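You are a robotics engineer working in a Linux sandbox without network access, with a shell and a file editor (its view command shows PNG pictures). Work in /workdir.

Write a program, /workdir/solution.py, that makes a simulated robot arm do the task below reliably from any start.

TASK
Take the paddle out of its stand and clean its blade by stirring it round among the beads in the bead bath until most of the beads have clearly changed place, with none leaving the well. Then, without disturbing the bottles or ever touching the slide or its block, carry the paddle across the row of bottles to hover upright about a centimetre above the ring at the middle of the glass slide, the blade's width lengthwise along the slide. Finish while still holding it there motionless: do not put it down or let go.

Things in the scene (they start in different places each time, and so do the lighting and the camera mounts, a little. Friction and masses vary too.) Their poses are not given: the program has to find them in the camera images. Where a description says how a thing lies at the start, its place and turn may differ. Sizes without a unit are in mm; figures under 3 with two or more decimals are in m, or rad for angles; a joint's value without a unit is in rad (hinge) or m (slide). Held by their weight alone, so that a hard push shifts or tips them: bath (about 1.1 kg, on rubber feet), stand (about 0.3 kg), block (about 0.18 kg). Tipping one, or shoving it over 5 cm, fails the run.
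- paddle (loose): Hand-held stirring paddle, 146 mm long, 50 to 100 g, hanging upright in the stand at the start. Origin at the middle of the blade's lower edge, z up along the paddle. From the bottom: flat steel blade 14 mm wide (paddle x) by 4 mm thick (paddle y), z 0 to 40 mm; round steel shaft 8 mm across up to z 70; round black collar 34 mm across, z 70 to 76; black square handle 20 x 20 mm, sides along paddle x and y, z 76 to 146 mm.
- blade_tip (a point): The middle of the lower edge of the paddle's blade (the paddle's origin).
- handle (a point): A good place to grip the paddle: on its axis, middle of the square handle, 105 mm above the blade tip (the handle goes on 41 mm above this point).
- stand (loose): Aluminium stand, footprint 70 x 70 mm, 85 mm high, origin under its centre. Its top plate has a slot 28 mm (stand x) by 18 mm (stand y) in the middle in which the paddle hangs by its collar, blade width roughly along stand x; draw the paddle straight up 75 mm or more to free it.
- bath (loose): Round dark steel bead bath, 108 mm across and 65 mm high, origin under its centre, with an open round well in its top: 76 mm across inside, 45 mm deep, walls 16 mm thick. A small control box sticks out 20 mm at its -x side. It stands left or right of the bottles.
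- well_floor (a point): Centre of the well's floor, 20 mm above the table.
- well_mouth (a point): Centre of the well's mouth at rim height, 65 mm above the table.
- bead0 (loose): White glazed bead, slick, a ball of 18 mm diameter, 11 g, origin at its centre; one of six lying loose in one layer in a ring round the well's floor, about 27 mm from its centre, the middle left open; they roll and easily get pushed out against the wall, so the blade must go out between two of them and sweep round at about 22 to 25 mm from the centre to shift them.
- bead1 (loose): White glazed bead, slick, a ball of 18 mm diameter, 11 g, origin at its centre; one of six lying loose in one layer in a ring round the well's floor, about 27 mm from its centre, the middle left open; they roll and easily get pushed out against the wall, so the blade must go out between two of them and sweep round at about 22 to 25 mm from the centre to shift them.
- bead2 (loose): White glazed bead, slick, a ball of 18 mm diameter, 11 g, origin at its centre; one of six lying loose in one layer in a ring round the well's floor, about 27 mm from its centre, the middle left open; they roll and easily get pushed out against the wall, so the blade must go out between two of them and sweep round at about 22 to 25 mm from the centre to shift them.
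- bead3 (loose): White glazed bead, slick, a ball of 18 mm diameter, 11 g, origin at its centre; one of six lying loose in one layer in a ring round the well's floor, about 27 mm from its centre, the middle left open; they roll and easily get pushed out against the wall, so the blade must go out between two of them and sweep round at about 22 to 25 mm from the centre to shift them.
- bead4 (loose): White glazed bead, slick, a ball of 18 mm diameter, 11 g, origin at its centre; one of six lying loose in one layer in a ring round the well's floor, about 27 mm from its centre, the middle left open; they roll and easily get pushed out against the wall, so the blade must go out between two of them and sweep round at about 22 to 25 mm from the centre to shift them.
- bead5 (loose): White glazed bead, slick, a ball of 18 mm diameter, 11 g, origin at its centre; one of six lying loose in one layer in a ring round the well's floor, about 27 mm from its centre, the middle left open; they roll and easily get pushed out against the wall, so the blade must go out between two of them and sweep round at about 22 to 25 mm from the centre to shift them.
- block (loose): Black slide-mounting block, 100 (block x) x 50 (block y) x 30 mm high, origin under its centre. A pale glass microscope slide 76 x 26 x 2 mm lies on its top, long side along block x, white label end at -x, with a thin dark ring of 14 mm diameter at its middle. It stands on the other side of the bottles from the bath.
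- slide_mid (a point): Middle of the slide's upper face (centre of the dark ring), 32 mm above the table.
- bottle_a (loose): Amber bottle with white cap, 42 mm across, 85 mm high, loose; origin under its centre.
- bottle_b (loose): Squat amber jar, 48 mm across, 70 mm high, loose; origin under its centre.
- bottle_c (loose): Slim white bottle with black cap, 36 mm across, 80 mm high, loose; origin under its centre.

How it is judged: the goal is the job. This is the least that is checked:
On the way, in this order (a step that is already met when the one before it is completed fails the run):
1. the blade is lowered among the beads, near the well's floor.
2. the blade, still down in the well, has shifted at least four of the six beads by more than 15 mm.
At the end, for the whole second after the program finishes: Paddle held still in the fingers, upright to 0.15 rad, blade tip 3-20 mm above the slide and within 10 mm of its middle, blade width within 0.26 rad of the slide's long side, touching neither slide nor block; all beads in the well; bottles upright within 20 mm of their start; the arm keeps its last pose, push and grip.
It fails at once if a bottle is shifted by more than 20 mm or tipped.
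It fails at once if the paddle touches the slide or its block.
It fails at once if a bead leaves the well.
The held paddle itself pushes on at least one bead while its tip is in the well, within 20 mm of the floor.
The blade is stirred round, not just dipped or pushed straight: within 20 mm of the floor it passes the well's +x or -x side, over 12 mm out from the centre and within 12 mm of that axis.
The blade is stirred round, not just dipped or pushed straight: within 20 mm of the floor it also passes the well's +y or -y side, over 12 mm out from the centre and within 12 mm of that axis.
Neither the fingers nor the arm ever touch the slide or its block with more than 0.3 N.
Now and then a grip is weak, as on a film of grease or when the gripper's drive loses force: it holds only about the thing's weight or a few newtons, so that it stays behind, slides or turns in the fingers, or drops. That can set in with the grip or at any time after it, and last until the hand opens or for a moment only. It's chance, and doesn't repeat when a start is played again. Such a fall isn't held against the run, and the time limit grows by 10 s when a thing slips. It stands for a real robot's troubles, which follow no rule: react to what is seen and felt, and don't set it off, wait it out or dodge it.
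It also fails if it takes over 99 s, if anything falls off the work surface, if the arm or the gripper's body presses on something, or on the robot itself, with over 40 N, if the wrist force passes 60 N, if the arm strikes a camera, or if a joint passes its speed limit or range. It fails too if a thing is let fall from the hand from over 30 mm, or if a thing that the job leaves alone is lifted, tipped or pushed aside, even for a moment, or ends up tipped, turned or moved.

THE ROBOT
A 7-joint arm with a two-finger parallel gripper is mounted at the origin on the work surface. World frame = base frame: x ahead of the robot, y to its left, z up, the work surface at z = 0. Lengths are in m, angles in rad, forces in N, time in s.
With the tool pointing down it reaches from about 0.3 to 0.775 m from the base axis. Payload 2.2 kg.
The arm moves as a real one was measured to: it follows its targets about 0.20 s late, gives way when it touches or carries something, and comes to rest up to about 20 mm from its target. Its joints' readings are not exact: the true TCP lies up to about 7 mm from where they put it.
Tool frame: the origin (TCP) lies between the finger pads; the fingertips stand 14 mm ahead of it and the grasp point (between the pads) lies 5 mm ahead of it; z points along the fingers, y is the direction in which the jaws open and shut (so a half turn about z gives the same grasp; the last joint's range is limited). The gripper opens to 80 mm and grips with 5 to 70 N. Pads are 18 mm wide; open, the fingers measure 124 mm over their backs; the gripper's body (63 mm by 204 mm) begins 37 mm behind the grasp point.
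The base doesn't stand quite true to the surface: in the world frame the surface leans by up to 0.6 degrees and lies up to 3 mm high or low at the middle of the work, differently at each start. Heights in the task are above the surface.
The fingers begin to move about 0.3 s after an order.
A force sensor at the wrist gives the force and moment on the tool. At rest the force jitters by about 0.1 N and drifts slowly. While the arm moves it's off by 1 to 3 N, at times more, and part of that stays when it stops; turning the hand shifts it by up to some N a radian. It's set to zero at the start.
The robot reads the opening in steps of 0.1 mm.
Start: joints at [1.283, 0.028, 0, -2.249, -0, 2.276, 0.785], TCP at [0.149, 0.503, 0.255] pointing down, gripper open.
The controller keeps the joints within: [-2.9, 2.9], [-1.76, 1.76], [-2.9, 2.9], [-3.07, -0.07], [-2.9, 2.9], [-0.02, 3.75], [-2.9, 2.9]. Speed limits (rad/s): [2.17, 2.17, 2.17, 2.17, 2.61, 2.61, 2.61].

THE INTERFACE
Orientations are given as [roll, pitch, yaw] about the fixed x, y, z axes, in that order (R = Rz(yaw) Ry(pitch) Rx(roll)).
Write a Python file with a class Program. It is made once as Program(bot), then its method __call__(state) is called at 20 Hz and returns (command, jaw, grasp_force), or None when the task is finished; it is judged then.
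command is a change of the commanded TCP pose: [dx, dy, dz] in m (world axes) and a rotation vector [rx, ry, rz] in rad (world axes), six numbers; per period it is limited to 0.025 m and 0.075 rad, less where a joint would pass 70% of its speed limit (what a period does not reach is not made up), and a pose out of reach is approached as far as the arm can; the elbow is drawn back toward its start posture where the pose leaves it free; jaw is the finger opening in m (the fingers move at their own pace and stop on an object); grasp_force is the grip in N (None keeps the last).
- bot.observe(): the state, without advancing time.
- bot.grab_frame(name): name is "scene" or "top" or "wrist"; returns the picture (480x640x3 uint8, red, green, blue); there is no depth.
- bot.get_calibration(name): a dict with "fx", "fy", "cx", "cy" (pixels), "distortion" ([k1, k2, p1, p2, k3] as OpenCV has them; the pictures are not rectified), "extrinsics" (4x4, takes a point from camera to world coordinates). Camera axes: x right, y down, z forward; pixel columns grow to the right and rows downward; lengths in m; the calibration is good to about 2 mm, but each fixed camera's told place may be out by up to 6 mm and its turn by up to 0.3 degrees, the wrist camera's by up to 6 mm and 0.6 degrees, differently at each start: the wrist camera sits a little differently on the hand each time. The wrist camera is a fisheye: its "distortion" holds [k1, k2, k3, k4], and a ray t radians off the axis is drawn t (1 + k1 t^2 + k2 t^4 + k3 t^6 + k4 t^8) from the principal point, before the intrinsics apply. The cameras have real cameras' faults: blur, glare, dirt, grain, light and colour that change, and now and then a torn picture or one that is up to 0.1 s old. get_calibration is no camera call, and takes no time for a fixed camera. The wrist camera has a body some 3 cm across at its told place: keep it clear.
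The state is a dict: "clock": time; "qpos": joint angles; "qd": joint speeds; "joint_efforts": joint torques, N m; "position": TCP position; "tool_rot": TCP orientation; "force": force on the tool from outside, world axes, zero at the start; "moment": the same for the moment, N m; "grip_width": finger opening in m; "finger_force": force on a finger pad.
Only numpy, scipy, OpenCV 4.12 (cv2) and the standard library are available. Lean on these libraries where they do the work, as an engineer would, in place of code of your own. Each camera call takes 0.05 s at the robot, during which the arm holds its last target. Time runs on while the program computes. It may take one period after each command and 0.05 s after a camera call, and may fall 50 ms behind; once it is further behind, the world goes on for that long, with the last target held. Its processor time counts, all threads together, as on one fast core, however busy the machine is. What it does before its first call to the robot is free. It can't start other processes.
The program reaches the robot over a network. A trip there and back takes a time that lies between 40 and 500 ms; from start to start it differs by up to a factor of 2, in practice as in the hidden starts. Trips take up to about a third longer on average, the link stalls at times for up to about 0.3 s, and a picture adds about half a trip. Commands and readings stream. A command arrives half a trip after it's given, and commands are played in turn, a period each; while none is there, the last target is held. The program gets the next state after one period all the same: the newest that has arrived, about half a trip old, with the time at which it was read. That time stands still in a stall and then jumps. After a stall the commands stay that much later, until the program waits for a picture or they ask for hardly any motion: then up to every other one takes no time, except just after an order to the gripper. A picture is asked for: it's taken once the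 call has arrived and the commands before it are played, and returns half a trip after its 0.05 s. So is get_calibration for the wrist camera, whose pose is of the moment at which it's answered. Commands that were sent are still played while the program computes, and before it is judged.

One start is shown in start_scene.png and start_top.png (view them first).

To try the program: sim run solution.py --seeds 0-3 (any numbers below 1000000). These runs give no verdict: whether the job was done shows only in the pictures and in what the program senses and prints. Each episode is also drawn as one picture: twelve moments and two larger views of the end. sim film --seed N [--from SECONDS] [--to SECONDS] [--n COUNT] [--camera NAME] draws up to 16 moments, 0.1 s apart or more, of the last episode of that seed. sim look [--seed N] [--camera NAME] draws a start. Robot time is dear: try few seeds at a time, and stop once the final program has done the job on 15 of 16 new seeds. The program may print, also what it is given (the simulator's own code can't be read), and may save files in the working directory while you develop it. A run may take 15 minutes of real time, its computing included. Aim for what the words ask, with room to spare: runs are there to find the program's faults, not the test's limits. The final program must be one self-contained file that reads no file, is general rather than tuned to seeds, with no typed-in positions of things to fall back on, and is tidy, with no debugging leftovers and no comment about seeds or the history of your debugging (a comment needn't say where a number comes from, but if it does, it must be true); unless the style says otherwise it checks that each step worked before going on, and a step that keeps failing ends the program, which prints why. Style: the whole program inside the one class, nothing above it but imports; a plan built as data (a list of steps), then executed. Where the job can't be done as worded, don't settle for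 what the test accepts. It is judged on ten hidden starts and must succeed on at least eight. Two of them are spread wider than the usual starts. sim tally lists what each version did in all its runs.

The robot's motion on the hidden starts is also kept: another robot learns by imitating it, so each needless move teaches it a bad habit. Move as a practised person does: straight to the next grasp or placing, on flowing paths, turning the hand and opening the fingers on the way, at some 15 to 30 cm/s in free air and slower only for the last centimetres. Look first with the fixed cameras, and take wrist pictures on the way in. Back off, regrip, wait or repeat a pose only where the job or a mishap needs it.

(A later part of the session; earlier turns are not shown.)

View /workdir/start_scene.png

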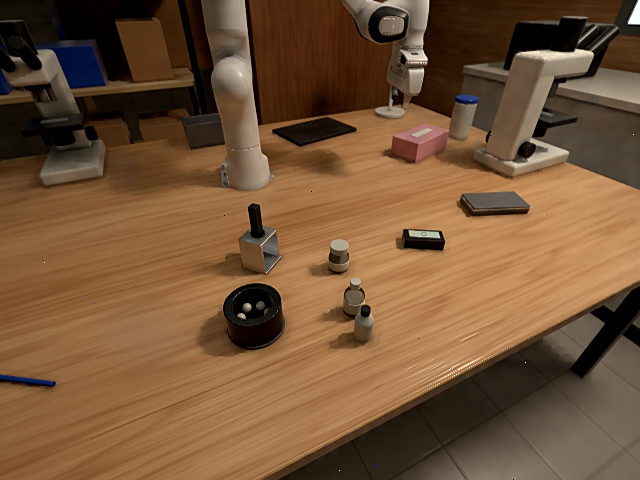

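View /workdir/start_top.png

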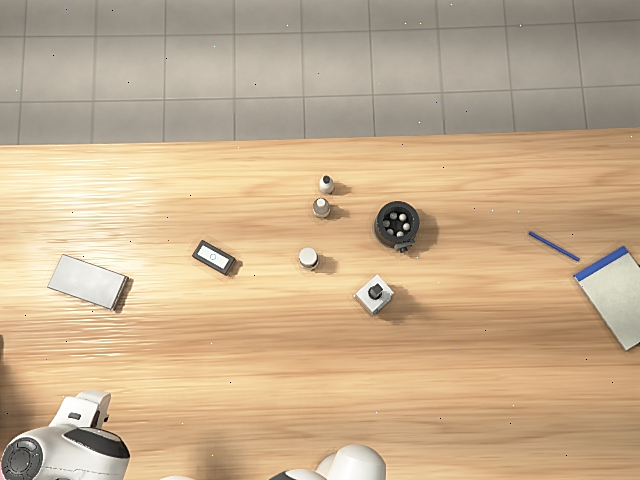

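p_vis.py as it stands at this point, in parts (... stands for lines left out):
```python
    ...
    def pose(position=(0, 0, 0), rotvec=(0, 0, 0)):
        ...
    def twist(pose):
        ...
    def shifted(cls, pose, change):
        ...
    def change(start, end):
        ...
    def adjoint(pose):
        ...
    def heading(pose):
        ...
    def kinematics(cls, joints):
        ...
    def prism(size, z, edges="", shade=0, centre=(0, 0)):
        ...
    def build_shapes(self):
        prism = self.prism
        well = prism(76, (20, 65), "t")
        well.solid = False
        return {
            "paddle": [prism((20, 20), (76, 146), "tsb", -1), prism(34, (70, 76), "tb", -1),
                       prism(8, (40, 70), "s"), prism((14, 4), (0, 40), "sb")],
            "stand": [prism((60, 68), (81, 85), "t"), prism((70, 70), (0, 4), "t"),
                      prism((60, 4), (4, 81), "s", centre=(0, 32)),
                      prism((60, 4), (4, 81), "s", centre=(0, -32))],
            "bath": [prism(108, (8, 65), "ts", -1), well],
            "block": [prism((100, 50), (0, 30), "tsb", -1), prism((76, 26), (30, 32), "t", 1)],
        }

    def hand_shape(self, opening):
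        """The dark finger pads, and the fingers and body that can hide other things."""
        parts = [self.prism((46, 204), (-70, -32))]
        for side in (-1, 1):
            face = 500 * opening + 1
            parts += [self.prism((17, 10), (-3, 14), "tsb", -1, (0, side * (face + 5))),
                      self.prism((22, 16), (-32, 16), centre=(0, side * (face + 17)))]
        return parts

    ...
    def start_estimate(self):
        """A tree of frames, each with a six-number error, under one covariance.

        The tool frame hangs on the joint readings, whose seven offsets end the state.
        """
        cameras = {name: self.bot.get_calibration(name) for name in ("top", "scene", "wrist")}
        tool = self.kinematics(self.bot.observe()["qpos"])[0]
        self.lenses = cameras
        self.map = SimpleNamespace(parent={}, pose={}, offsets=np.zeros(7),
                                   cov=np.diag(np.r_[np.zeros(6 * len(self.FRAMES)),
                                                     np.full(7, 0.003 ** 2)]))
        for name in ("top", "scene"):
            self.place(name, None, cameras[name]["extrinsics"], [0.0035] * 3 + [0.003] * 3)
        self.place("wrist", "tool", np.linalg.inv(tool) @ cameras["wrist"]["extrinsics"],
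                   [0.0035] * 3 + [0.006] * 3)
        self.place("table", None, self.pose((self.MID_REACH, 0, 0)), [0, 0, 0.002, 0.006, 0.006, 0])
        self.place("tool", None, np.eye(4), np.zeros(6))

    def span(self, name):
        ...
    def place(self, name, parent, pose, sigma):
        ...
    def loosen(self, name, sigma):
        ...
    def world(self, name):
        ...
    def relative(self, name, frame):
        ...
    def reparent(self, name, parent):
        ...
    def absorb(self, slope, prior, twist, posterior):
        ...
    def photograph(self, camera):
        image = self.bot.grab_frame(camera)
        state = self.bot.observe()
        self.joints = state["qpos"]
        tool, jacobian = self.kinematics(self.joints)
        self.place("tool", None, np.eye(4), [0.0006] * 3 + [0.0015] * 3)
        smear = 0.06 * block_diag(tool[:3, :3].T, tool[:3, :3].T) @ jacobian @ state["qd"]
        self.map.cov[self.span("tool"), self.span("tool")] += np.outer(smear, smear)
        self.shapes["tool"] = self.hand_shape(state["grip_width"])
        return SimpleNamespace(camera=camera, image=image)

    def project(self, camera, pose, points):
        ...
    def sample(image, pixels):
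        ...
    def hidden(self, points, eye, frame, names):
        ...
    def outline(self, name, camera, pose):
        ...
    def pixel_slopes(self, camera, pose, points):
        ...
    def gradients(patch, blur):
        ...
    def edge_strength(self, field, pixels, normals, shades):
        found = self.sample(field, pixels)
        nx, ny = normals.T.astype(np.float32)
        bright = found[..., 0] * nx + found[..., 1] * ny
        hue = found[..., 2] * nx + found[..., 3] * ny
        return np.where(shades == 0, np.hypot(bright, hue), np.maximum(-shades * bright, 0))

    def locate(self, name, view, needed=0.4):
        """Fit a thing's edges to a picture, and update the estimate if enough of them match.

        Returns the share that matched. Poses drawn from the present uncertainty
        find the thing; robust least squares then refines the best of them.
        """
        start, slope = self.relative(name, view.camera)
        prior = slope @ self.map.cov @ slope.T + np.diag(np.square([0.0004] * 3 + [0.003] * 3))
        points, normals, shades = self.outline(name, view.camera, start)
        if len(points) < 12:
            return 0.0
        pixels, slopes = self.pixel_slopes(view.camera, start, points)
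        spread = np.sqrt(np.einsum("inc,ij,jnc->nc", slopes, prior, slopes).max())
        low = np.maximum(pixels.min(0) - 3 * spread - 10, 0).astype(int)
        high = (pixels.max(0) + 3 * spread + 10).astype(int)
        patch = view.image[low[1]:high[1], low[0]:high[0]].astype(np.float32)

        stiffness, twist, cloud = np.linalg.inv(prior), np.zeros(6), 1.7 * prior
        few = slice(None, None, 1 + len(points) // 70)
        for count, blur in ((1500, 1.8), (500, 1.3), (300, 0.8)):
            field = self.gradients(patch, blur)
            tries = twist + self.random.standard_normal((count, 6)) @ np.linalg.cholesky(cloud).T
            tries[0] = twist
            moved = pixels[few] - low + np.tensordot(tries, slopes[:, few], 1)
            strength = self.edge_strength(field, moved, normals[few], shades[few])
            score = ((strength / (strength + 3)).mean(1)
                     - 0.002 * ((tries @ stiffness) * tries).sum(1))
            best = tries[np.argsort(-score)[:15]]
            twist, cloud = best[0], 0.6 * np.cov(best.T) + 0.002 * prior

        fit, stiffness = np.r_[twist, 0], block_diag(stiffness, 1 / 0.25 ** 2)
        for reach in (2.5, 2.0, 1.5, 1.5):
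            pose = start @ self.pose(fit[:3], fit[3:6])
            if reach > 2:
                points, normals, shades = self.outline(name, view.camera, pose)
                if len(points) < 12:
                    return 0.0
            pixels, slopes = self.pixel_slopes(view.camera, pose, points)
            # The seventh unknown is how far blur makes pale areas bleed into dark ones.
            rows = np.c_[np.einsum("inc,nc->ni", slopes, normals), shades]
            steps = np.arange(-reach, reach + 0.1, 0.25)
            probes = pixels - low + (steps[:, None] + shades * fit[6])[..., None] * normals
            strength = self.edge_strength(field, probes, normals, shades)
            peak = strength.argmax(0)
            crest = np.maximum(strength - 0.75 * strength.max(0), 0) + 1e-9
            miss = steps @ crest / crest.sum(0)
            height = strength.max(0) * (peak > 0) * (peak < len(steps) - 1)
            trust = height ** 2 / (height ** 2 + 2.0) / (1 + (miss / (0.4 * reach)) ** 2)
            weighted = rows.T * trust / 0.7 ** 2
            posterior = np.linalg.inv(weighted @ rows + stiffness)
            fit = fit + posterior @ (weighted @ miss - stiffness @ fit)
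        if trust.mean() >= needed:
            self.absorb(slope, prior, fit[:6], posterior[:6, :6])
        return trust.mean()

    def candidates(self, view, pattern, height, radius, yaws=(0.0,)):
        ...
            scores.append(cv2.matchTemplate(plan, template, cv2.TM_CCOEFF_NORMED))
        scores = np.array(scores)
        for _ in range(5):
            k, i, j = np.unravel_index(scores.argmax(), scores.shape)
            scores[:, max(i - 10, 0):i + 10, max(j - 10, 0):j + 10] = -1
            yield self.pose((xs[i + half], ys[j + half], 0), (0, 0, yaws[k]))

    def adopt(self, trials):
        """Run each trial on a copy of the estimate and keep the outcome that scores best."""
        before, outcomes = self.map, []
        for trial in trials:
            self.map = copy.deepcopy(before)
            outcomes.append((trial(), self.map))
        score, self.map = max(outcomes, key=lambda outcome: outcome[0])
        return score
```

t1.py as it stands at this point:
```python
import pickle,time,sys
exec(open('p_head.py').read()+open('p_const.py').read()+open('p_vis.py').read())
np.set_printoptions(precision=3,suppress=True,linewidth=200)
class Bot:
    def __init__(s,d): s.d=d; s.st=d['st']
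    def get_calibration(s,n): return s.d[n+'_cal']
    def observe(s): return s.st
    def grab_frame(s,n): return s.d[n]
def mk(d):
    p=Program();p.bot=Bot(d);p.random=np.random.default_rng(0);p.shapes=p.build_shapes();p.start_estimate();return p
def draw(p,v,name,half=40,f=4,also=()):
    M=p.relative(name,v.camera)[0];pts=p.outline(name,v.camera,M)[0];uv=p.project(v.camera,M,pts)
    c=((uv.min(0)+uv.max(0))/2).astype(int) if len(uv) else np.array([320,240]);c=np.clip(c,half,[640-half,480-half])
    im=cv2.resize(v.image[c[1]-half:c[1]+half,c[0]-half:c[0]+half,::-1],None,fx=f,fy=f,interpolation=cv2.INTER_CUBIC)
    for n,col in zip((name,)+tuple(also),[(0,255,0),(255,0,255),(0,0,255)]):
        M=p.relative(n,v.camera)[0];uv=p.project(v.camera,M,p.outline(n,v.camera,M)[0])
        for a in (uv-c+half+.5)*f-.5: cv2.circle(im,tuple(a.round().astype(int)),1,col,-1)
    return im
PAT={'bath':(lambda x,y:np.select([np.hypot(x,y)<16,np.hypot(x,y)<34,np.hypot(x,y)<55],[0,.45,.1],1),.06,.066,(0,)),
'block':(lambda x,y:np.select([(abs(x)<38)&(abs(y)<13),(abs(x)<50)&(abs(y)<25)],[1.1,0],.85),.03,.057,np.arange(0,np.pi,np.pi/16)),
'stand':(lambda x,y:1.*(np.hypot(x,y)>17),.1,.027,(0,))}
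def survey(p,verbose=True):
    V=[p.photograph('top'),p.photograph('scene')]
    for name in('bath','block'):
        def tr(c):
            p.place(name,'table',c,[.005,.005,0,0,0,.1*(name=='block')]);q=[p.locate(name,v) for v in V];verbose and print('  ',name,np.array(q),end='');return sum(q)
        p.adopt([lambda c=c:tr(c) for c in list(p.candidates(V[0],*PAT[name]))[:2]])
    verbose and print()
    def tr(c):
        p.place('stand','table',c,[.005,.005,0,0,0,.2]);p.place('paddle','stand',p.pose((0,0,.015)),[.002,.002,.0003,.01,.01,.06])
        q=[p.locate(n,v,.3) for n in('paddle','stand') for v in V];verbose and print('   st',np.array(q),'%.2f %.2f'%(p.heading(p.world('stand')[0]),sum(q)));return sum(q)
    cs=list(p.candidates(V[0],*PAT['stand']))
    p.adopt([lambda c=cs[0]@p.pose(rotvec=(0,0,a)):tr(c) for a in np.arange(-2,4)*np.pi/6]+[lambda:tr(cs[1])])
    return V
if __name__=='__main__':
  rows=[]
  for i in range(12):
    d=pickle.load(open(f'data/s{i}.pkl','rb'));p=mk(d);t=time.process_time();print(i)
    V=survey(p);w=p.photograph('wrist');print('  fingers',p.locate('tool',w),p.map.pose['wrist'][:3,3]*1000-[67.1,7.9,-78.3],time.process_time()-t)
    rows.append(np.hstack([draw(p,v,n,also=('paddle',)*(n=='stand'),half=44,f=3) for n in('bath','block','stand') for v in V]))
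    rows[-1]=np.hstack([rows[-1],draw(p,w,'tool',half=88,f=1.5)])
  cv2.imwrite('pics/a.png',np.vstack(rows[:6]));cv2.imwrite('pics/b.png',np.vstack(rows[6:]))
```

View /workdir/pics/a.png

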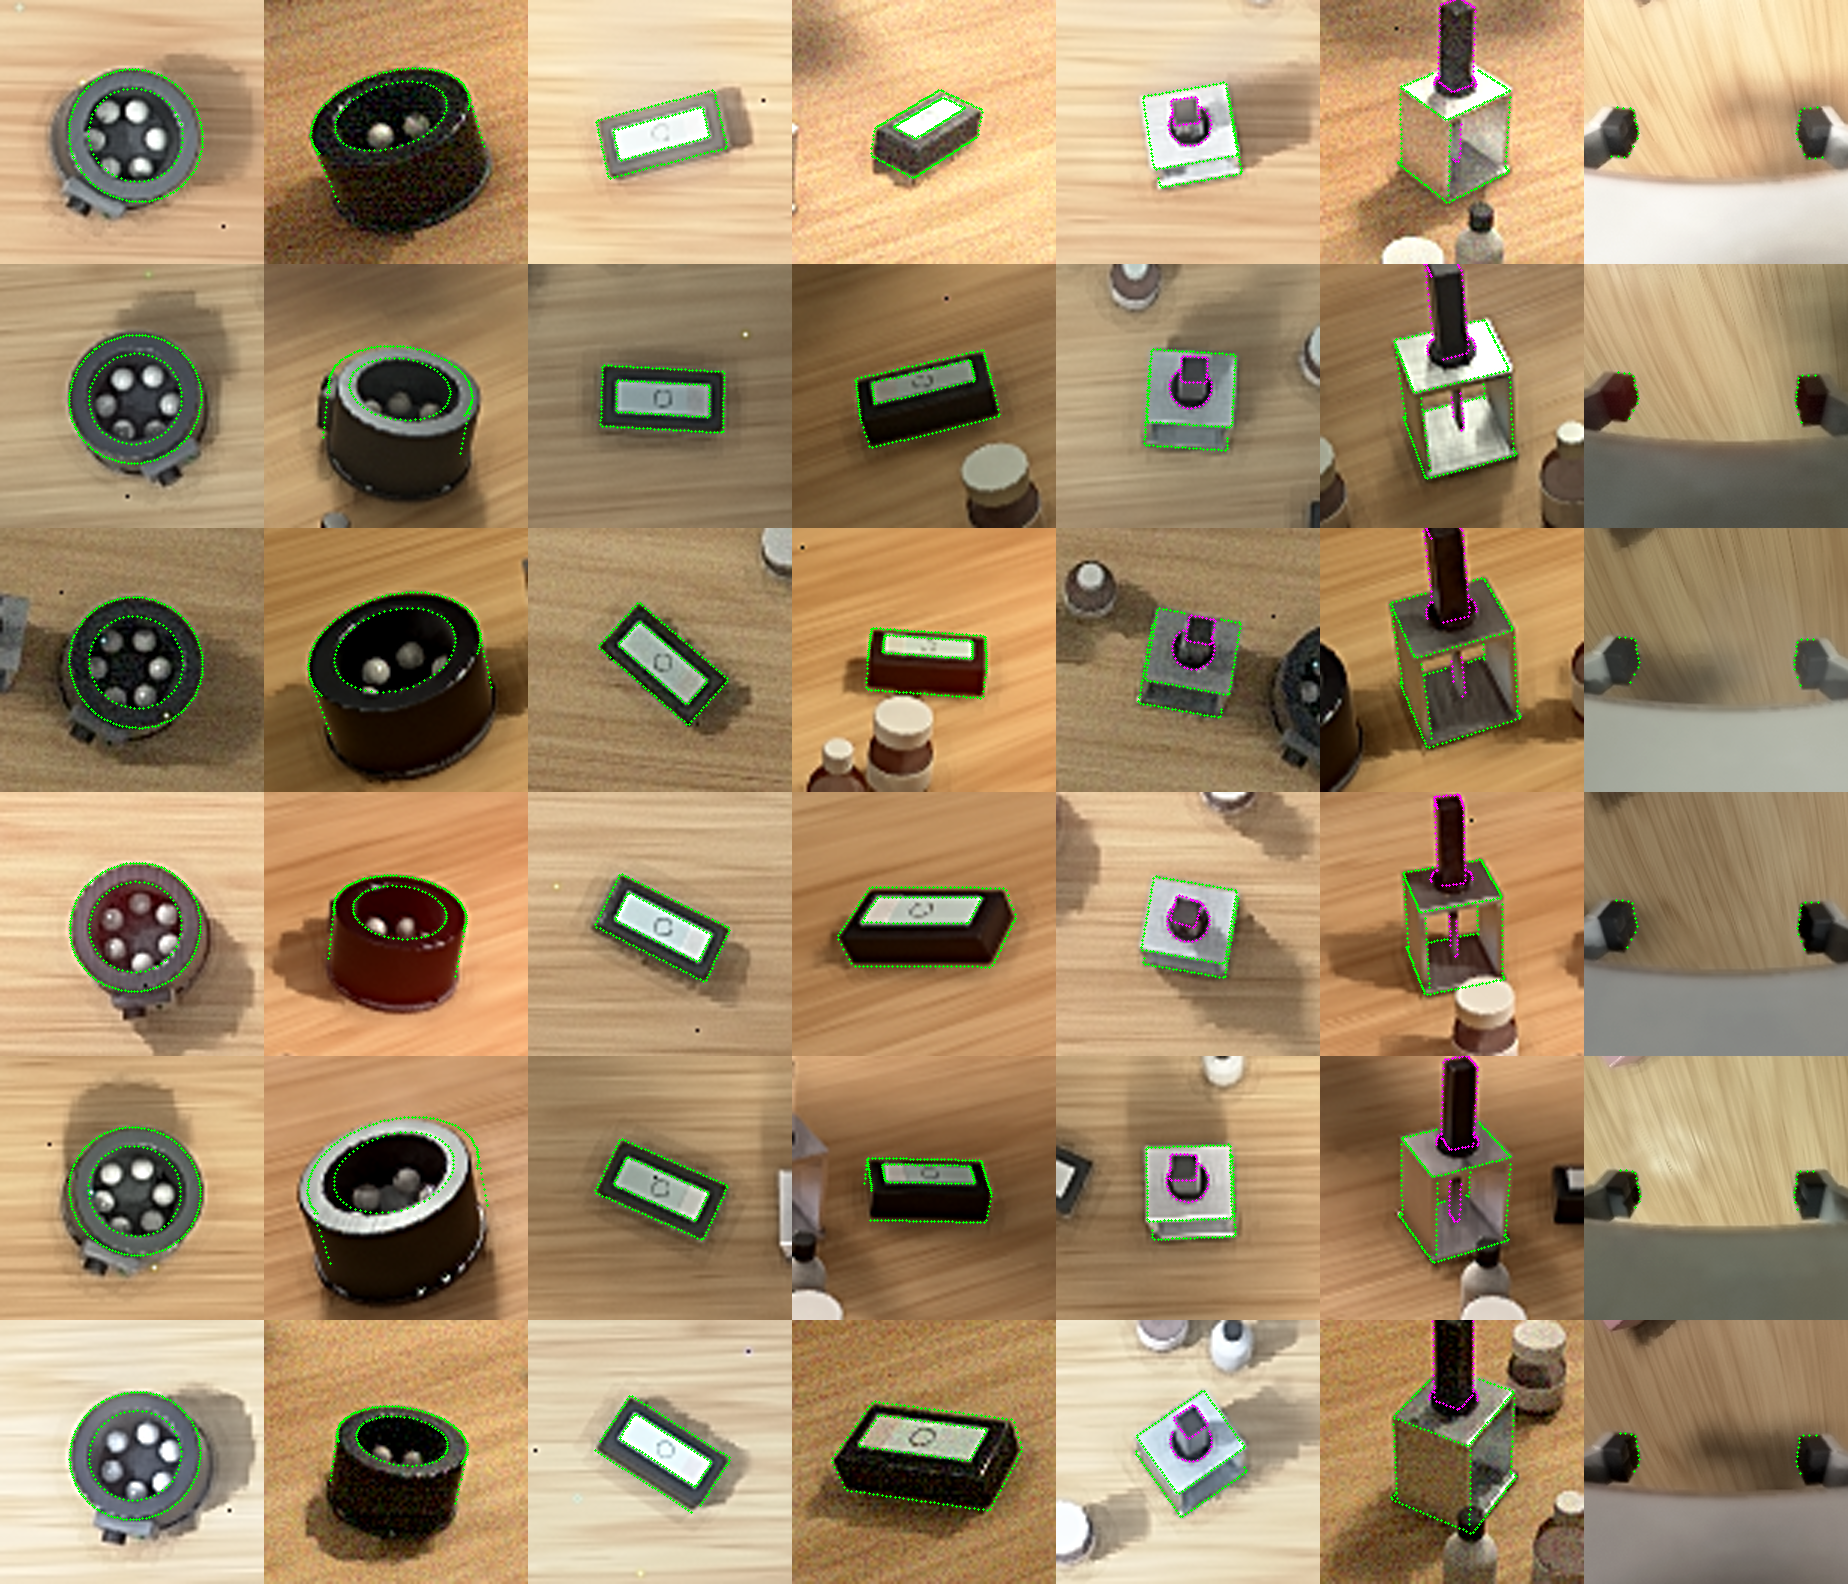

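```bash
cd /workdir; cat > t2.py <<'E'
from t1 import *
log,pics=pickle.load(open('data/ex1.pkl','rb'))
d=pickle.load(open('data/s4.pkl','rb'));p=mk(d)
pr=p.prism
def bath(D,di=76):
    w=pr(di,(20,65),'t');w.solid=False
    return [pr(D,(60,65),'t'),pr(D,(8,60),'s',-1),w]
p.shapes['bath']=bath(108)
survey(p,False)
W=[x for x in pics if x[0]=='wrist'];ims=[]
for k,x in enumerate(W):
    p.bot.st=x[3];p.bot.d['wrist']=x[1];v=p.photograph('wrist')
    names=[('tool','paddle','stand')]*2+[('tool','bath')]+[('tool','block')]*2
    for n in names[k]:
        a=p.relative(n,'tool')[0][:3,3];q=p.locate(n,v);b=p.relative(n,'tool')[0][:3,3]
        print(k,n,'%.2f'%q,(b-a)*1000,p.world(n)[0][:3,3]*1000,p.map.pose['wrist'][:3,3]*1000-[67.1,7.9,-78.3],p.map.offsets,p.twist(p.map.pose['tool'])*1000)
    ims.append(draw(p,v,names[k][-1],half=70,f=5,also=names[k][:-1]))
    m=p.map
    def ev(n,sh):
        old=p.shapes[n];p.shapes[n]=sh;p.map=copy.deepcopy(m);q=p.locate(n,v);p.shapes[n]=old;p.map=m;return q
    if k==2:
        for D in (104,105,106,107,108,109,110):print(D,np.array([ev('bath',bath(D,di)) for di in(74,75,76,77,78)]))
    if k==1:
        for a in(58,59,60,61,62,63):print(a,np.array([ev('stand',[pr((a,b),(81,85),'t')]) for b in(66,67,68,69,70,71)]))
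cv2.imwrite('pics/a.png',np.vstack([np.hstack(ims[:2]),np.hstack(ims[2:4])]))
PS=[mk(pickle.load(open(f'data/s{i}.pkl','rb'))) for i in range(12)]
VS=[p.photograph('wrist') for p in PS];MS=[p.map for p in PS]
for wx,z0,z1 in[(17,-3,14),(18,-3,14),(18,-2,14),(18,-4,14),(17,-4,14),(17,-5,14),(18,-5,14),(16,-5,14),(20,-2,14)]:
  o=[]
  for p,v,m in zip(PS,VS,MS):
    p.map=copy.deepcopy(m);parts=[pr((46,204),(-70,-32))];face=40.2+1
    for side in(-1,1):parts+=[pr((wx,10),(z0,z1),'tsb',-1,(0,side*(face+5))),pr((22,16),(-32,16),centre=(0,side*(face+17)))]
    p.shapes['tool']=parts;o.append(np.r_[p.locate('tool',v),p.map.pose['wrist'][:3,3]*1000-[67.1,7.9,-78.3]])
  print(wx,z0,z1,np.mean(o,0),np.std(o,0))
E
export OMP_NUM_THREADS=1 OPENBLAS_NUM_THREADS=1; python3 t2.py
```

View /workdir/pics/a.png

```text
0 tool 0.77 [0. 0. 0.] [480.618  63.561 226.106] [ 0.903  0.002 -7.182] [-0. -0.  0.  0.  0.  0.  0.] [ 0.  0. -0.  0.  0.  0.]
0 paddle 0.68 [-3.939 11.612 -3.893] [492.426  63.034  15.537] [ 0.754  0.342 -7.414] [ 0.003  0.002  0.002 -0.006  0.001 -0.003  0.   ] [ 0.165 -0.425  0.014  0.403  0.205  0.025]
0 stand 0.64 [ 1.453  0.604 -3.526] [490.561  63.305   2.362] [-0.645  0.047 -7.174] [ 0.002  0.004  0.002 -0.007  0.002 -0.003 -0.001] [ 0.055 -0.363  0.275  0.349  0.926 -0.191]
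1 tool 0.78 [-0.  0.  0.] [480.163  65.328 186.205] [-0.439  0.194 -7.874] [ 0.002  0.004  0.002 -0.008  0.002 -0.003 -0.001] [ 0. -0. -0.  0.  0.  0.]
1 paddle 0.55 [0.161 0.11  0.803] [491.726  64.337  17.137] [-0.363  0.171 -7.912] [ 0.002  0.004  0.002 -0.008  0.002 -0.003 -0.001] [-0.094 -0.071 -0.203 -0.061 -0.081 -0.019]
1 stand 0.60 [ 0.693  0.134 -0.943] [490.701  63.952   2.651] [-0.928  0.052 -8.126] [ 0.001  0.004  0.001 -0.008  0.003 -0.003 -0.001] [-0.122 -0.084 -0.009 -0.074  0.691 -0.119]
58 [0.44  0.476 0.5   0.511 0.494 0.485]
59 [0.545 0.573 0.588 0.609 0.621 0.595]
60 [0.601 0.615 0.628 0.646 0.681 0.664]
61 [0.579 0.589 0.58  0.596 0.647 0.658]
62 [0.475 0.473 0.463 0.466 0.519 0.535]
63 [0.333 0.344 0.363 0.378 0.422 0.407]
2 tool 0.75 [ 0.  0. -0.] [ 543.872 -231.105  187.683] [-0.807  0.097 -8.457] [ 0.001  0.004  0.001 -0.008  0.003 -0.003 -0.001] [-0.  0.  0.  0.  0.  0.]
2 bath 0.43 [0.911 1.718 0.789] [ 555.947 -243.625    1.565] [-0.72   0.219 -8.393] [ 0.001  0.004  0.    -0.008  0.002 -0.003 -0.001] [-0.119 -0.341 -0.232  0.465 -0.412  0.014]
104 [0.384 0.419 0.436 0.402 0.351]
105 [0.403 0.442 0.469 0.445 0.408]
106 [0.406 0.441 0.479 0.474 0.452]
107 [0.378 0.422 0.461 0.472 0.459]
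108 [0.385 0.417 0.443 0.455 0.46 ]
109 [0.338 0.381 0.398 0.426 0.448]
110 [0.315 0.352 0.362 0.384 0.407]
3 tool 0.81 [ 0.  0. -0.] [505.919 196.557 208.336] [-0.668  0.262 -8.6  ] [ 0.001  0.004  0.    -0.008  0.002 -0.003 -0.001] [ 0. -0.  0.  0.  0.  0.]
3 block 0.69 [6.084 4.209 2.884] [521.407 199.952   1.477] [ 0.14   0.393 -6.935] [ 0.003  0.004  0.004 -0.005  0.007 -0.002 -0.002] [-1.168 -0.394 -0.443  0.571 -1.423 -0.347]
4 tool 0.74 [0. 0. 0.] [507.331 200.453 156.308] [ 0.264  0.435 -7.081] [ 0.003  0.004  0.004 -0.005  0.007 -0.002 -0.002] [-0. -0. -0.  0.  0.  0.]
4 block 0.64 [0.879 0.786 0.715] [521.66  199.847   1.354] [ 0.363  0.419 -6.923] [ 0.003  0.004  0.004 -0.005  0.007 -0.002 -0.002] [-0.444 -0.308 -0.273  0.331 -0.525 -0.173]
17 -3 14 [ 0.694  2.028 -0.062 -1.274] [0.036 2.408 2.079 2.388]
18 -3 14 [ 0.582  2.255 -0.052 -1.039] [0.037 2.375 2.053 2.397]
18 -2 14 [ 0.587  2.219 -0.064 -0.941] [0.035 2.384 2.075 2.475]
18 -4 14 [ 0.571  2.169 -0.04  -0.99 ] [0.039 2.378 2.069 2.414]
17 -4 14 [ 0.698  1.984 -0.056 -1.262] [0.042 2.398 2.082 2.377]
17 -5 14 [ 0.69   2.002 -0.05  -1.269] [0.039 2.406 2.074 2.37 ]
18 -5 14 [ 0.572  2.232 -0.041 -1.01 ] [0.041 2.384 2.053 2.387]
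16 -5 14 [ 0.803  1.849 -0.086 -1.407] [0.042 2.439 2.076 2.367]
20 -2 14 [ 0.491  3.423 -0.087 -1.226] [0.028 2.392 2.03  2.249]
```

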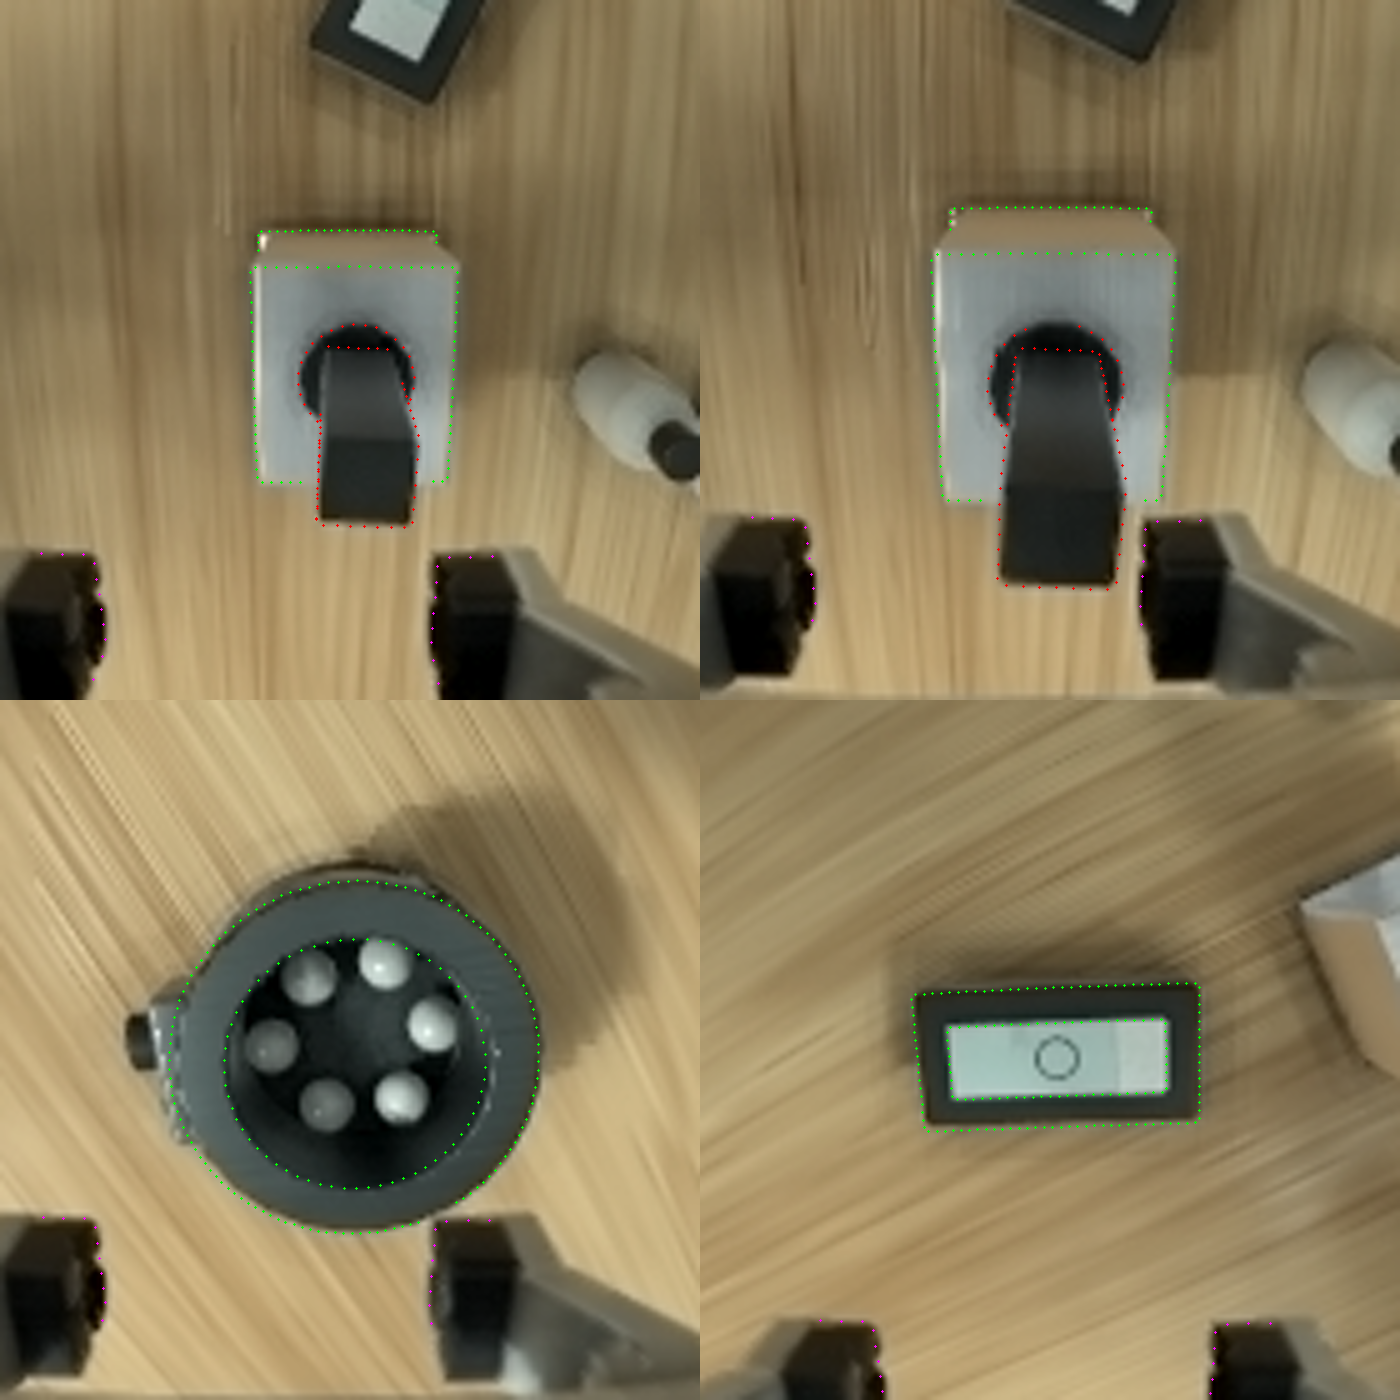

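```bash
cd /workdir; python3 - <<'E'
s=open('p_vis.py').read()
s=s.replace('prism((60, 68), (81, 85), "t")','prism((60, 70), (81, 85), "t")').replace('centre=(0, 32)','centre=(0, 33)').replace('centre=(0, -32)','centre=(0, -33)')
s=s.replace('[prism(108, (8, 65), "ts", -1), well]','[prism(107, (60, 65), "t"), prism(107, (8, 60), "s", -1), well]')
s=s.replace('(46, 204)','(24, 204)').replace('500 * opening + 1','500 * opening + 0.4').replace('(17, 10), (-3, 14)','(16, 10), (-3, 14)')
s=s.replace('''        return np.where(shades == 0, np.hypot(bright, hue), np.maximum(-shades * bright, 0))''','''        return np.where(shades == 0, np.hypot(bright, hue), np.maximum(-shades * bright, 0)), bright''')
s=s.replace("strength = self.edge_strength(field, moved, normals[few], shades[few])","strength = self.edge_strength(field, moved, normals[few], shades[few])[0]")
a=s.index("            # The seventh unknown");b=s.index("            height = strength.max")
s=s[:a]+'''            steps = np.arange(-reach, reach + 0.1, 0.25)
            probes = pixels - low + steps[:, None, None] * normals
            strength, bright = self.edge_strength(field, probes, normals, shades)
            peak = strength.argmax(0)
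            crest = np.maximum(strength - 0.75 * strength.max(0), 0) + 1e-9
            # The seventh unknown is how far blur makes pale areas bleed into dark ones.
            bleed = -(bright * crest).sum(0) / ((strength * crest).sum(0) + 1e-6)
            rows = np.c_[np.einsum("inc,nc->ni", slopes, normals), bleed]
            miss = steps @ crest / crest.sum(0) - bleed * (fit[6] + self.BLEED)
'''+s[b:]
open('p_vis.py','w').write(s)
E
cat > p_const.py <<'E'
    """Takes the paddle from its stand, stirs the beads with it and holds it over the slide."""

    FRAMES = ("top", "scene", "wrist", "tool", "table", "stand", "bath", "block", "paddle")
    BLEED = 0.25

    # Arm: link parameters (a, d, sine of the twist), servo stiffness and joint friction.
    LINKS = ((0, 0.333, 0), (0, 0, -1), (0, 0.316, 1), (0.0825, 0, 1),
             (-0.0825, 0.384, -1), (0, 0, 1), (0.088, 0, 1))
    FLANGE, HAND = 0.107, 0.0986
    JOINT_STIFFNESS = np.diag([40.0, 30, 50, 25, 35, 25, 10])
    FLANGE_STIFFNESS = np.diag([400.0] * 3 + [15.0] * 3)
    FRICTION = np.array([0.2, 1.05, 0.1, 0.62, 0.58, 0.56, 0.3])
    SAG_FORCE = 3.7
    PERIOD = 0.05
    MID_REACH = 0.53

    # Heights of the blade tip above the table, and other sizes of the job (m).
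    HANGING, CLEAR, OVER_BATH, STIRRING = 0.015, 0.125, 0.100, 0.026
    SLIDE_TOP, OVER_SLIDE, HOVER = 0.032, 0.040, 0.011
    GRIP_HEIGHT, JAW_OPEN, GRIP_FORCE = 0.120, 0.050, 50.0
    STIR_RADIUS, STIR_TURNS, STIR_SPEED = 0.024, 1.65, 0.06

    class Mishap(Exception):
        """A step did not work; it may be tried again."""

    class Slip(Mishap):
        """The paddle is no longer held as it should be."""

    def __init__(self, bot):
        self.bot = bot
        self.random = np.random.default_rng(0)
        self.shapes = self.build_shapes()
        self.plan = [
            ("find the stand, the bath and the slide", self.survey, 3),
            ("take the paddle", self.take_paddle, 3),
            ("stir the beads", self.stir_beads, 4),
            ("hover over the slide", self.hover_over_slide, 4),
        ]
        self.jaw, self.holding = 0.08, False
        self.script = self.execute()

    def __call__(self, state):
        self.state = state
        return next(self.script, None)

E
cat > p_plan.py <<'E'
    # ------------------------------------------------------------------ the plan

    def execute(self):
        self.start_estimate()
        self.start_servo()
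        for name, step, tries in self.plan:
            for _ in range(tries):
                try:
                    yield from step()
                    break
                except self.Mishap as mishap:
                    reason = mishap
                    print(f"{self.state['clock']:.1f} s, {name}: {reason}")
                    return
            else:
                print(f"Giving up: could not {name} ({reason}).")
                return

    def survey(self):
        views = [self.photograph("top"), self.photograph("scene")]

        def bath(x, y):
            radius = np.hypot(x, y)
            return np.select([radius < 16, radius < 34, radius < 55], [0, 0.45, 0.1], 1)

        def block(x, y):
            return np.select([(abs(x) < 38) & (abs(y) < 13), (abs(x) < 50) & (abs(y) < 25)],
                             [1.1, 0], 0.85)

        def collar(x, y):
            return np.hypot(x, y) > 17

        def match(name, pose, yaw_sigma):
            self.place(name, "table", pose, [0.007, 0.007, 0, 0, 0, yaw_sigma])
            names = [name]
            if name == "stand":
                self.hang_paddle()
                names = ["paddle", "stand"]
            return np.mean([self.locate(each, view, 0.3) for each in names for view in views])

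        searches = (("block", block, 0.03, 0.057, np.arange(16) * np.pi / 16, [0], 0.1),
                    ("stand", collar, 0.1, 0.027, [0], np.arange(4) * np.pi / 4, 0.25),
                    ("bath", bath, 0.06, 0.066, [0], [0], 0))
        for name, pattern, height, radius, yaws, turns, yaw_sigma in searches:
            for spot in self.candidates(views[0], pattern, height, radius, yaws):
                poses = [spot @ self.pose(rotvec=(0, 0, turn)) for turn in turns]
                if self.adopt([partial(match, name, pose, yaw_sigma) for pose in poses], 0.38):
                    break
            else:
                raise self.Mishap(f"the {name} is not to be seen")
        self.beads = self.bead_ring(views[0])
        yield from ()

    def hang_paddle(self):
        self.place("paddle", "stand", self.pose((0, 0, self.HANGING)),
                   [0.003, 0.002, 0.0003, 0.008, 0.008, 0.06])

    def take_paddle(self):
        self.jaw = self.JAW_OPEN
        above = self.pose((0, 0, -0.062))
        grips = [self.pose((0, 0, self.GRIP_HEIGHT), (0, 0, turn)) @ self.pose(rotvec=(np.pi, 0, 0))
                 for turn in (np.pi / 2, -np.pi / 2)]
        grip = min(grips, key=lambda grip: self.awkwardness(self.world("paddle")[0] @ grip))
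        yield from self.move(self.leg(self.world("paddle")[0] @ grip @ above))
        view = yield from self.look("wrist")
        self.locate("tool", view)
        if self.locate("paddle", view) < 0.35:
            raise self.Mishap("the wrist camera does not see the handle")
        self.locate("stand", view)
        goal = self.world("paddle")[0] @ grip
        yield from self.move(self.leg(goal @ above, 0.1, 0.6), self.leg(goal, 0.08))
        yield from self.close_fingers()

    def close_fingers(self):
        self.jaw, widths = 0.0, []
        while len(widths) < 40:
            yield from self.hold(1)
            widths.append(self.state["grip_width"])
            if widths[-1] < 0.026 and self.state["finger_force"] > 0.3 * self.GRIP_FORCE:
                break
        if not 0.018 < widths[-1] < 0.024:
            raise self.Mishap(f"the fingers closed to {1000 * widths[-1]:.0f} mm, not on the handle")
        self.joints = self.state["qpos"]
        self.place("tool", None, np.eye(4), [0.0006] * 3 + [0.0015] * 3)
        self.reparent("paddle", "tool")
        held = self.map.pose["paddle"]
        # The flat pads centre the handle and square it to the jaws.
        jaws = np.array([np.sign(held[1, 0]), 0, 0])
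        square = Rotation.align_vectors([[0, 1, 0]], [held[:3, :3] @ jaws])[0].as_matrix()
        grip_point = held @ [0, 0, self.GRIP_HEIGHT, 1] * [1, 0, 1, 1]
        held[:3, :3] = square @ held[:3, :3]
        held[:3, 3] = grip_point[:3] - self.GRIP_HEIGHT * held[:3, 2]
        self.loosen("paddle", [0.001, 0.001, 0.0005, 0.008, 0.005, 0.01])
        self.holding = True

    def paddle_goal(self, place, height, yaw):
        """The tool pose that holds the paddle upright over a thing, at a heading in the world."""
        base = self.world(place)[0]
        paddle = base @ self.pose((0, 0, height), (0, 0, yaw - self.heading(base)))
        return paddle @ np.linalg.inv(self.map.pose["paddle"])

    def slide_heading(self):
        yaws = self.heading(self.world("block")[0]) + np.array([0, np.pi])
        return min(yaws, key=lambda yaw: self.awkwardness(self.paddle_goal("block", 0, yaw)))

    def carry(self, place, height, yaw):
        """Straight up, across above the bottles and down, in one flowing move."""
        tool = self.true_pose(self.reference)
        tip = (np.linalg.inv(self.world("table")[0]) @ tool @ self.map.pose["paddle"])[2, 3]
        rise = self.shifted(tool, np.array([0, 0, max(self.CLEAR - tip, 0), 0, 0, 0]))
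        yield from self.move(self.leg(rise, 0.13, 0.35),
                             self.leg(self.paddle_goal(place, self.CLEAR, yaw), overlap=0.3),
                             self.leg(self.paddle_goal(place, height, yaw), 0.1))

    def inspect(self, place):
        """Find the paddle in the fingers, and the thing below it, with wrist and scene cameras."""
        view = yield from self.look("wrist")
        self.locate("paddle", view)
        self.locate(place, view)
        side = self.photograph("scene")
        self.locate("paddle", side)
        return view

    def stir_beads(self):
        now = self.heading(self.true_pose(self.reference) @ self.map.pose["paddle"])
        midway = now + self.wrapped(self.slide_heading() - now) / 2
        angles = np.linspace(0, 2 * np.pi, len(self.beads), endpoint=False)
        gap = np.angle(-self.beads @ np.exp(6j * angles)) / 6 + self.heading(self.world("bath")[0])
        yaw = midway + self.wrapped(6 * (gap - midway)) / 6
        yield from self.carry("bath", self.OVER_BATH, yaw)
        yield from self.inspect("bath")
        centre = self.paddle_goal("bath", self.STIRRING, yaw)
        yield from self.move(self.leg(self.paddle_goal("bath", self.OVER_BATH, yaw), 0.1, 0.7),
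                             self.leg(centre, 0.08))
        yield from self.sweep(centre, yaw)
        yield from self.inspect("bath")

    def sweep(self, centre, start):
        """From the middle of the well out along the blade, round among the beads and back in."""
        centre, rate = self.reading_pose(centre), self.STIR_SPEED / self.STIR_RADIUS
        circling = 2 * np.pi * self.STIR_TURNS / rate + 0.6
        times = np.arange(0, circling + 0.7, self.PERIOD) + self.PERIOD
        speed = self.ease((times - 0.3) / 0.6) - self.ease((times - 0.3 - circling + 0.6) / 0.6)
        angles = start + np.cumsum(speed) * rate * self.PERIOD
        radii = self.STIR_RADIUS * (self.ease(times / 0.8) - self.ease((times - times[-1]) / 0.7 + 1))
        for radius, angle in zip(radii, angles):
            yield from self.follow(self.shifted(centre, radius * np.r_[np.cos(angle), np.sin(angle), 0, 0, 0, 0]))

    def bead_ring(self, view):
        """Brightness round the ring in which the beads lie, by angle in the bath's frame."""
        angles = np.arange(72) * np.pi / 36
        ring = np.array([np.c_[radius * np.cos(angles), radius * np.sin(angles), np.full(72, 0.030)]
                         for radius in (0.023, 0.026, 0.029)])
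        pixels = self.project(view.camera, self.relative("bath", view.camera)[0], ring)
        return self.sample(view.image, pixels).mean((0, 2))

    def hover_over_slide(self):
        yield from self.carry("block", self.SLIDE_TOP + self.OVER_SLIDE, self.slide_heading())
        yield from self.inspect("block")
        goal = self.paddle_goal("block", self.SLIDE_TOP + self.HOVER, self.slide_heading())
        yield from self.move(self.leg(goal, 0.04))
        yield from self.hold(8)
        yield from self.inspect("block")

    # ------------------------------------------------------------------ motion

    def start_servo(self):
        self.posture = np.array(self.bot.observe()["qpos"])
        self.reference = self.kinematics(self.posture)[0]
        self.sliding, self.trim, self.history = np.zeros(7), np.zeros(6), []
        self.commanded = self.shifted(self.reference, np.array([0, 0, 0.003, 0, 0, 0]))

    def true_pose(self, reading):
        return self.shifted(reading, self.kinematics(self.posture)[1] @ self.map.offsets)

    def reading_pose(self, true):
        return self.shifted(true, -self.kinematics(self.posture)[1] @ self.map.offsets)

    def wrist_angle(self, tool):
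        """Roughly where the last joint stands for a pose with the tool pointing down."""
        return np.pi / 4 + self.wrapped(np.arctan2(tool[1, 3], tool[0, 3]) - self.heading(tool) + np.pi / 4) - np.pi / 4

    def awkwardness(self, tool):
        angle = self.wrist_angle(tool)
        return abs(angle - self.wrist_angle(self.reference)) + 5 * max(abs(angle) - 1.9, 0)

    def leg(self, goal, speed=0.2, overlap=0.0):
        """Part of a move: its end, its mean speed, and the share of it the next part overlaps."""
        return self.reading_pose(goal), speed, overlap

    def move(self, *legs):
        """Play minimum-jerk legs, each setting in before the one ahead of it has ended."""
        start, pose, begin, parts = self.reference, self.reference, 0.0, []
        for goal, speed, overlap in legs:
            change = self.change(pose, goal)
            swing = abs(self.wrist_angle(goal) - self.wrist_angle(pose))
            distance, turn = np.linalg.norm(change[:3]), np.linalg.norm(change[3:])
            duration = max(distance / speed, 2.4 * distance ** 0.5, turn / 0.7, swing / 0.8,
                           1.2 * turn ** 0.5, self.PERIOD)
            parts.append((change, begin, duration))
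            pose, begin = goal, begin + duration * (1 - overlap)
        end = max(begin + duration for _, begin, duration in parts)
        for time in np.arange(0, end, self.PERIOD) + self.PERIOD:
            pose = start
            for change, begin, duration in parts:
                pose = self.shifted(pose, change * self.ease((time - begin) / duration))
            yield from self.follow(pose)

    def hold(self, periods):
        for _ in range(periods):
            yield from self.follow(self.reference)

    def look(self, camera):
        yield from self.hold(3)
        return self.photograph(camera)

    def follow(self, reference):
        """One period of servoing to a pose, making up for joint friction, sag and drift."""
        self.reference = reference
        self.update_trim()
        goal = self.shifted(reference, self.trim)
        self.history = self.history[-40:] + [(self.state["clock"], goal)]

        pose, jacobian = self.kinematics(self.posture)
        inverse = np.linalg.pinv(jacobian)
        elbow = -0.036 * self.posture[2] * (np.eye(7) - inverse @ jacobian)[:, 2]
        step = inverse @ self.change(pose, goal) + elbow
        self.posture = self.posture + step
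        self.sliding = np.clip(self.sliding + step / 0.002, -1, 1)
        flange = jacobian.copy()
        flange[:3] -= np.cross(jacobian[3:].T, self.HAND * pose[:3, 2]).T
        stiffness = self.JOINT_STIFFNESS + flange.T @ self.FLANGE_STIFFNESS @ flange
        torque = self.FRICTION * self.sliding + (self.SAG_FORCE + 0.7 * self.holding) * jacobian[2]
        target = self.shifted(goal, jacobian @ np.linalg.solve(stiffness, torque))

        command = self.change(self.commanded, target)
        command /= max(1, np.linalg.norm(command[:3]) / 0.024, np.linalg.norm(command[3:]) / 0.072)
        self.commanded = self.shifted(self.commanded, command)
        yield command, self.jaw, self.GRIP_FORCE
        self.watch()

    def update_trim(self):
        """Learn the arm's offset from the goals it was given one response time ago."""
        if len(self.history) < 2 or self.state["clock"] == self.history[-1][0]:
            return
        measured = self.kinematics(self.state["qpos"])[0]
        clocks = np.array([clock for clock, _ in self.history])
        due = self.state["clock"] - self.trip - 0.24
        older, then, newer = (self.history[min(np.searchsorted(clocks, due + lead), len(clocks) - 1)][1]
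                              for lead in (-0.2, 0, 0.15))
        speed = np.linalg.norm(self.change(older, newer) * [1, 1, 1, 0.15, 0.15, 0.15]) / 0.35
        gain = 0.12 / (1 + (speed / 0.012) ** 2)
        self.trim += gain * (self.change(measured, then) - self.trim)
        self.trim = np.clip(self.trim, -self.TRIM_LIMIT, self.TRIM_LIMIT)

    def watch(self):
        if self.holding and not 0.017 < self.state["grip_width"] < 0.025:
            raise self.Slip("the handle has left the fingers")
        if np.linalg.norm(self.state["force"]) > 20:
            raise self.Mishap("the hand has run into something")

    @staticmethod
    def ease(share):
        share = np.clip(share, 0, 1)
        return share ** 3 * (10 - 15 * share + 6 * share ** 2)

    @staticmethod
    def wrapped(angle):
        return (angle + np.pi) % (2 * np.pi) - np.pi

E
python3 - <<'E'
s=open('p_vis.py').read()
a=s.index('    def adopt(')
s=s[:a]+'''    def adopt(self, trials, needed):
        """Run each trial on a copy of the estimate; keep the best if it scores enough."""
        before, outcomes = self.map, []
        for trial in trials:
            self.map = copy.deepcopy(before)
            outcomes.append((trial(), self.map))
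        score, best = max(outcomes, key=lambda outcome: outcome[0])
        self.map = best if score >= needed else before
        return score >= needed
'''
s=s.replace('''        cameras = {name: self.bot.get_calibration(name) for name in ("top", "scene", "wrist")}
''','''        cameras = {name: self.bot.get_calibration(name) for name in ("top", "scene", "wrist")}
        self.trip = 0.2
''')
s=s.replace('''        image = self.bot.grab_frame(camera)
        state = self.bot.observe()
''','''        asked = self.bot.observe()["clock"]
        image = self.bot.grab_frame(camera)
        state = self.bot.observe()
        self.waits.append(state["clock"] - asked)
''').replace("        self.trip = 0.2\n","")
open('p_vis.py','w').write(s)
s=open('p_plan.py').read()
s=s.replace('self.trip - 0.24','(min(self.waits) - 0.05) / 1.3 - 0.24')
open('p_plan.py','w').write(s)
s=open('p_const.py').read()
s=s.replace("    PERIOD =","    TRIM_LIMIT = np.array([0.012] * 3 + [0.04] * 3)\n    PERIOD =").replace("self.jaw, self.holding = 0.08, False","self.jaw, self.holding, self.waits = 0.08, False, []")
open('p_const.py','w').write(s)
E
sed -i 's/^from types/from functools import partial\nfrom types/' p_head.py
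cat > p_dev.py <<'E'


import pickle, time
Base = Program
class Program(Base):
    def __init__(s, bot):
        s.L=dict(log=[],pics=[],ev=[]); super().__init__(bot)
    def __call__(s, st):
        try: r=super().__call__(st)
        except Exception:
            import traceback; traceback.print_exc(); print(traceback.format_exc()); r=None
        s.L['log'].append((st,s.reference.copy(),s.trim.copy(),s.commanded.copy(),s.holding,s.jaw))
        if r is None:
            s.L['lenses']=s.lenses; s.L['map']=vars(s.map)
            fn='data/r_%d.pkl'%(time.time()*1e6); pickle.dump(s.L,open(fn,'wb')); print(fn)
            s.joints=st['qpos']
            if 'paddle' in s.map.pose:
                M=s.relative('paddle','block')[0]; print('FINAL',np.round(s.twist(M)*[1e3,1e3,1e3,1,1,1],2),'t',st['clock'])
        return r
    def photograph(s, cam):
        v=super().photograph(cam); v.k=len(s.L['pics'])
        s.L['pics'].append(dict(cam=cam,im=v.image,st=s.bot.observe(),n=len(s.L['log']),map=copy.deepcopy(vars(s.map))))
        return v
    def locate(s,name,view,*a,**k):
        ref='tool' if view.camera=='wrist' else 'table'
        if name=='tool': f=lambda:s.map.pose['wrist']
        else: f=lambda:s.relative(name,'tool')[0]
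        A=f(); q=super().locate(name,view,*a,**k); B=f()
        s.L['pics'][view.k]['after']=copy.deepcopy(vars(s.map))
        if s.L['log']: print('  %.1f'%s.bot.observe()['clock'],view.k,view.camera,name,'q=%.2f'%q,np.round(s.change(A,B)*1000,1), np.round(B[:3,3]*1000,1) if name in('paddle','tool') else '')
        return q
E
cat > go.sh <<'E'
#!/bin/bash
# usage: go.sh seeds [extra dev file]
cat p_head.py p_const.py p_plan.py p_vis.py > solution.py
cat solution.py p_dev.py $2 > dev.py
sim run dev.py --seeds $1 | tee last.log
cat last.log >> all.log
python3 - <<'F'
import re,os
for blk in re.split(r'(?m)^(?=seed \d+:)',open('last.log').read()):
    m=re.match(r'seed (\d+):.*?(data/r_\d+\.pkl)',blk,re.S)
    if m: os.rename(m[2],'data/run%s.pkl'%m[1])
F
E
chmod +x go.sh; ./go.sh 4
```

```text
seed 4: ran (22.66 s, 0.56 s of it while the program computed)
  peaks (forces smoothed over 0.04 s; joint_speed as a share of its limit): {'wrist_N': 2.64, 'joint_speed': 0.37}
  printed:
      4.4 2 wrist tool q=0.84 [-0.8 -0.2 -5.1 -1.5 -1.3  2.6] [ 66.4   7.7 -83.4]
      4.4 2 wrist paddle q=0.56 [ -4.1  10.7  -3.5 -13.4   1.3   2.9] [ -6.2  10.1 178.9]
      4.5 2 wrist stand q=0.61 [-0.1  0.5 -0.7 -0.9 -3.4  6.8] 
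      8.7 3 wrist paddle q=0.31 [0. 0. 0. 0. 0. 0.] [ -0.9   0.  119.6]
      8.7 3 wrist bath q=0.43 [ 1.3  2.  -1.  -2.4  0.6 -1.8] 
      9.0 4 scene paddle q=0.74 [ 1.2 -0.4 -0.4 -0.9  0.8 -6.2] [  0.8  -0.5 119. ]
      15.8 5 wrist paddle q=0.17 [0. 0. 0. 0. 0. 0.] [  0.8  -0.5 119. ]
      15.8 5 wrist bath q=0.39 [0. 0. 0. 0. 0. 0.] 
      16.1 6 scene paddle q=0.38 [0. 0. 0. 0. 0. 0.] [  0.8  -0.5 119. ]
      19.3 7 wrist paddle q=0.29 [0. 0. 0. 0. 0. 0.] [  0.8  -0.5 119. ]
      19.3 7 wrist block q=0.68 [-2.1 -0.7 -0.5 -0.2 -1.6  0.8] 
      19.5 8 scene paddle q=0.73 [-0.4  0.7  0.1 -1.4 -1.4  3.3] [  0.    0.7 118.9]
      21.1 9 wrist paddle q=0.20 [0. 0. 0. 0. 0. 0.] [  0.    0.7 118.9]
      21.1 9 wrist block q=0.70 [ 1.4 -0.2  1.2  1.1  0.8  0.4] 
      21.3 10 scene paddle q=0.70 [ 0.   0.2 -0.  -0.5  0.8  3.2] [ -0.2   0.5 119.5]
    data/r_1799219595084885.pkl
    FINAL [-1.46 -1.19 43.07  0.    0.   -0.  ] t 20.8083
seed 4 drawn, picture: /workdir/pics/film_14_4.png
1 run
```

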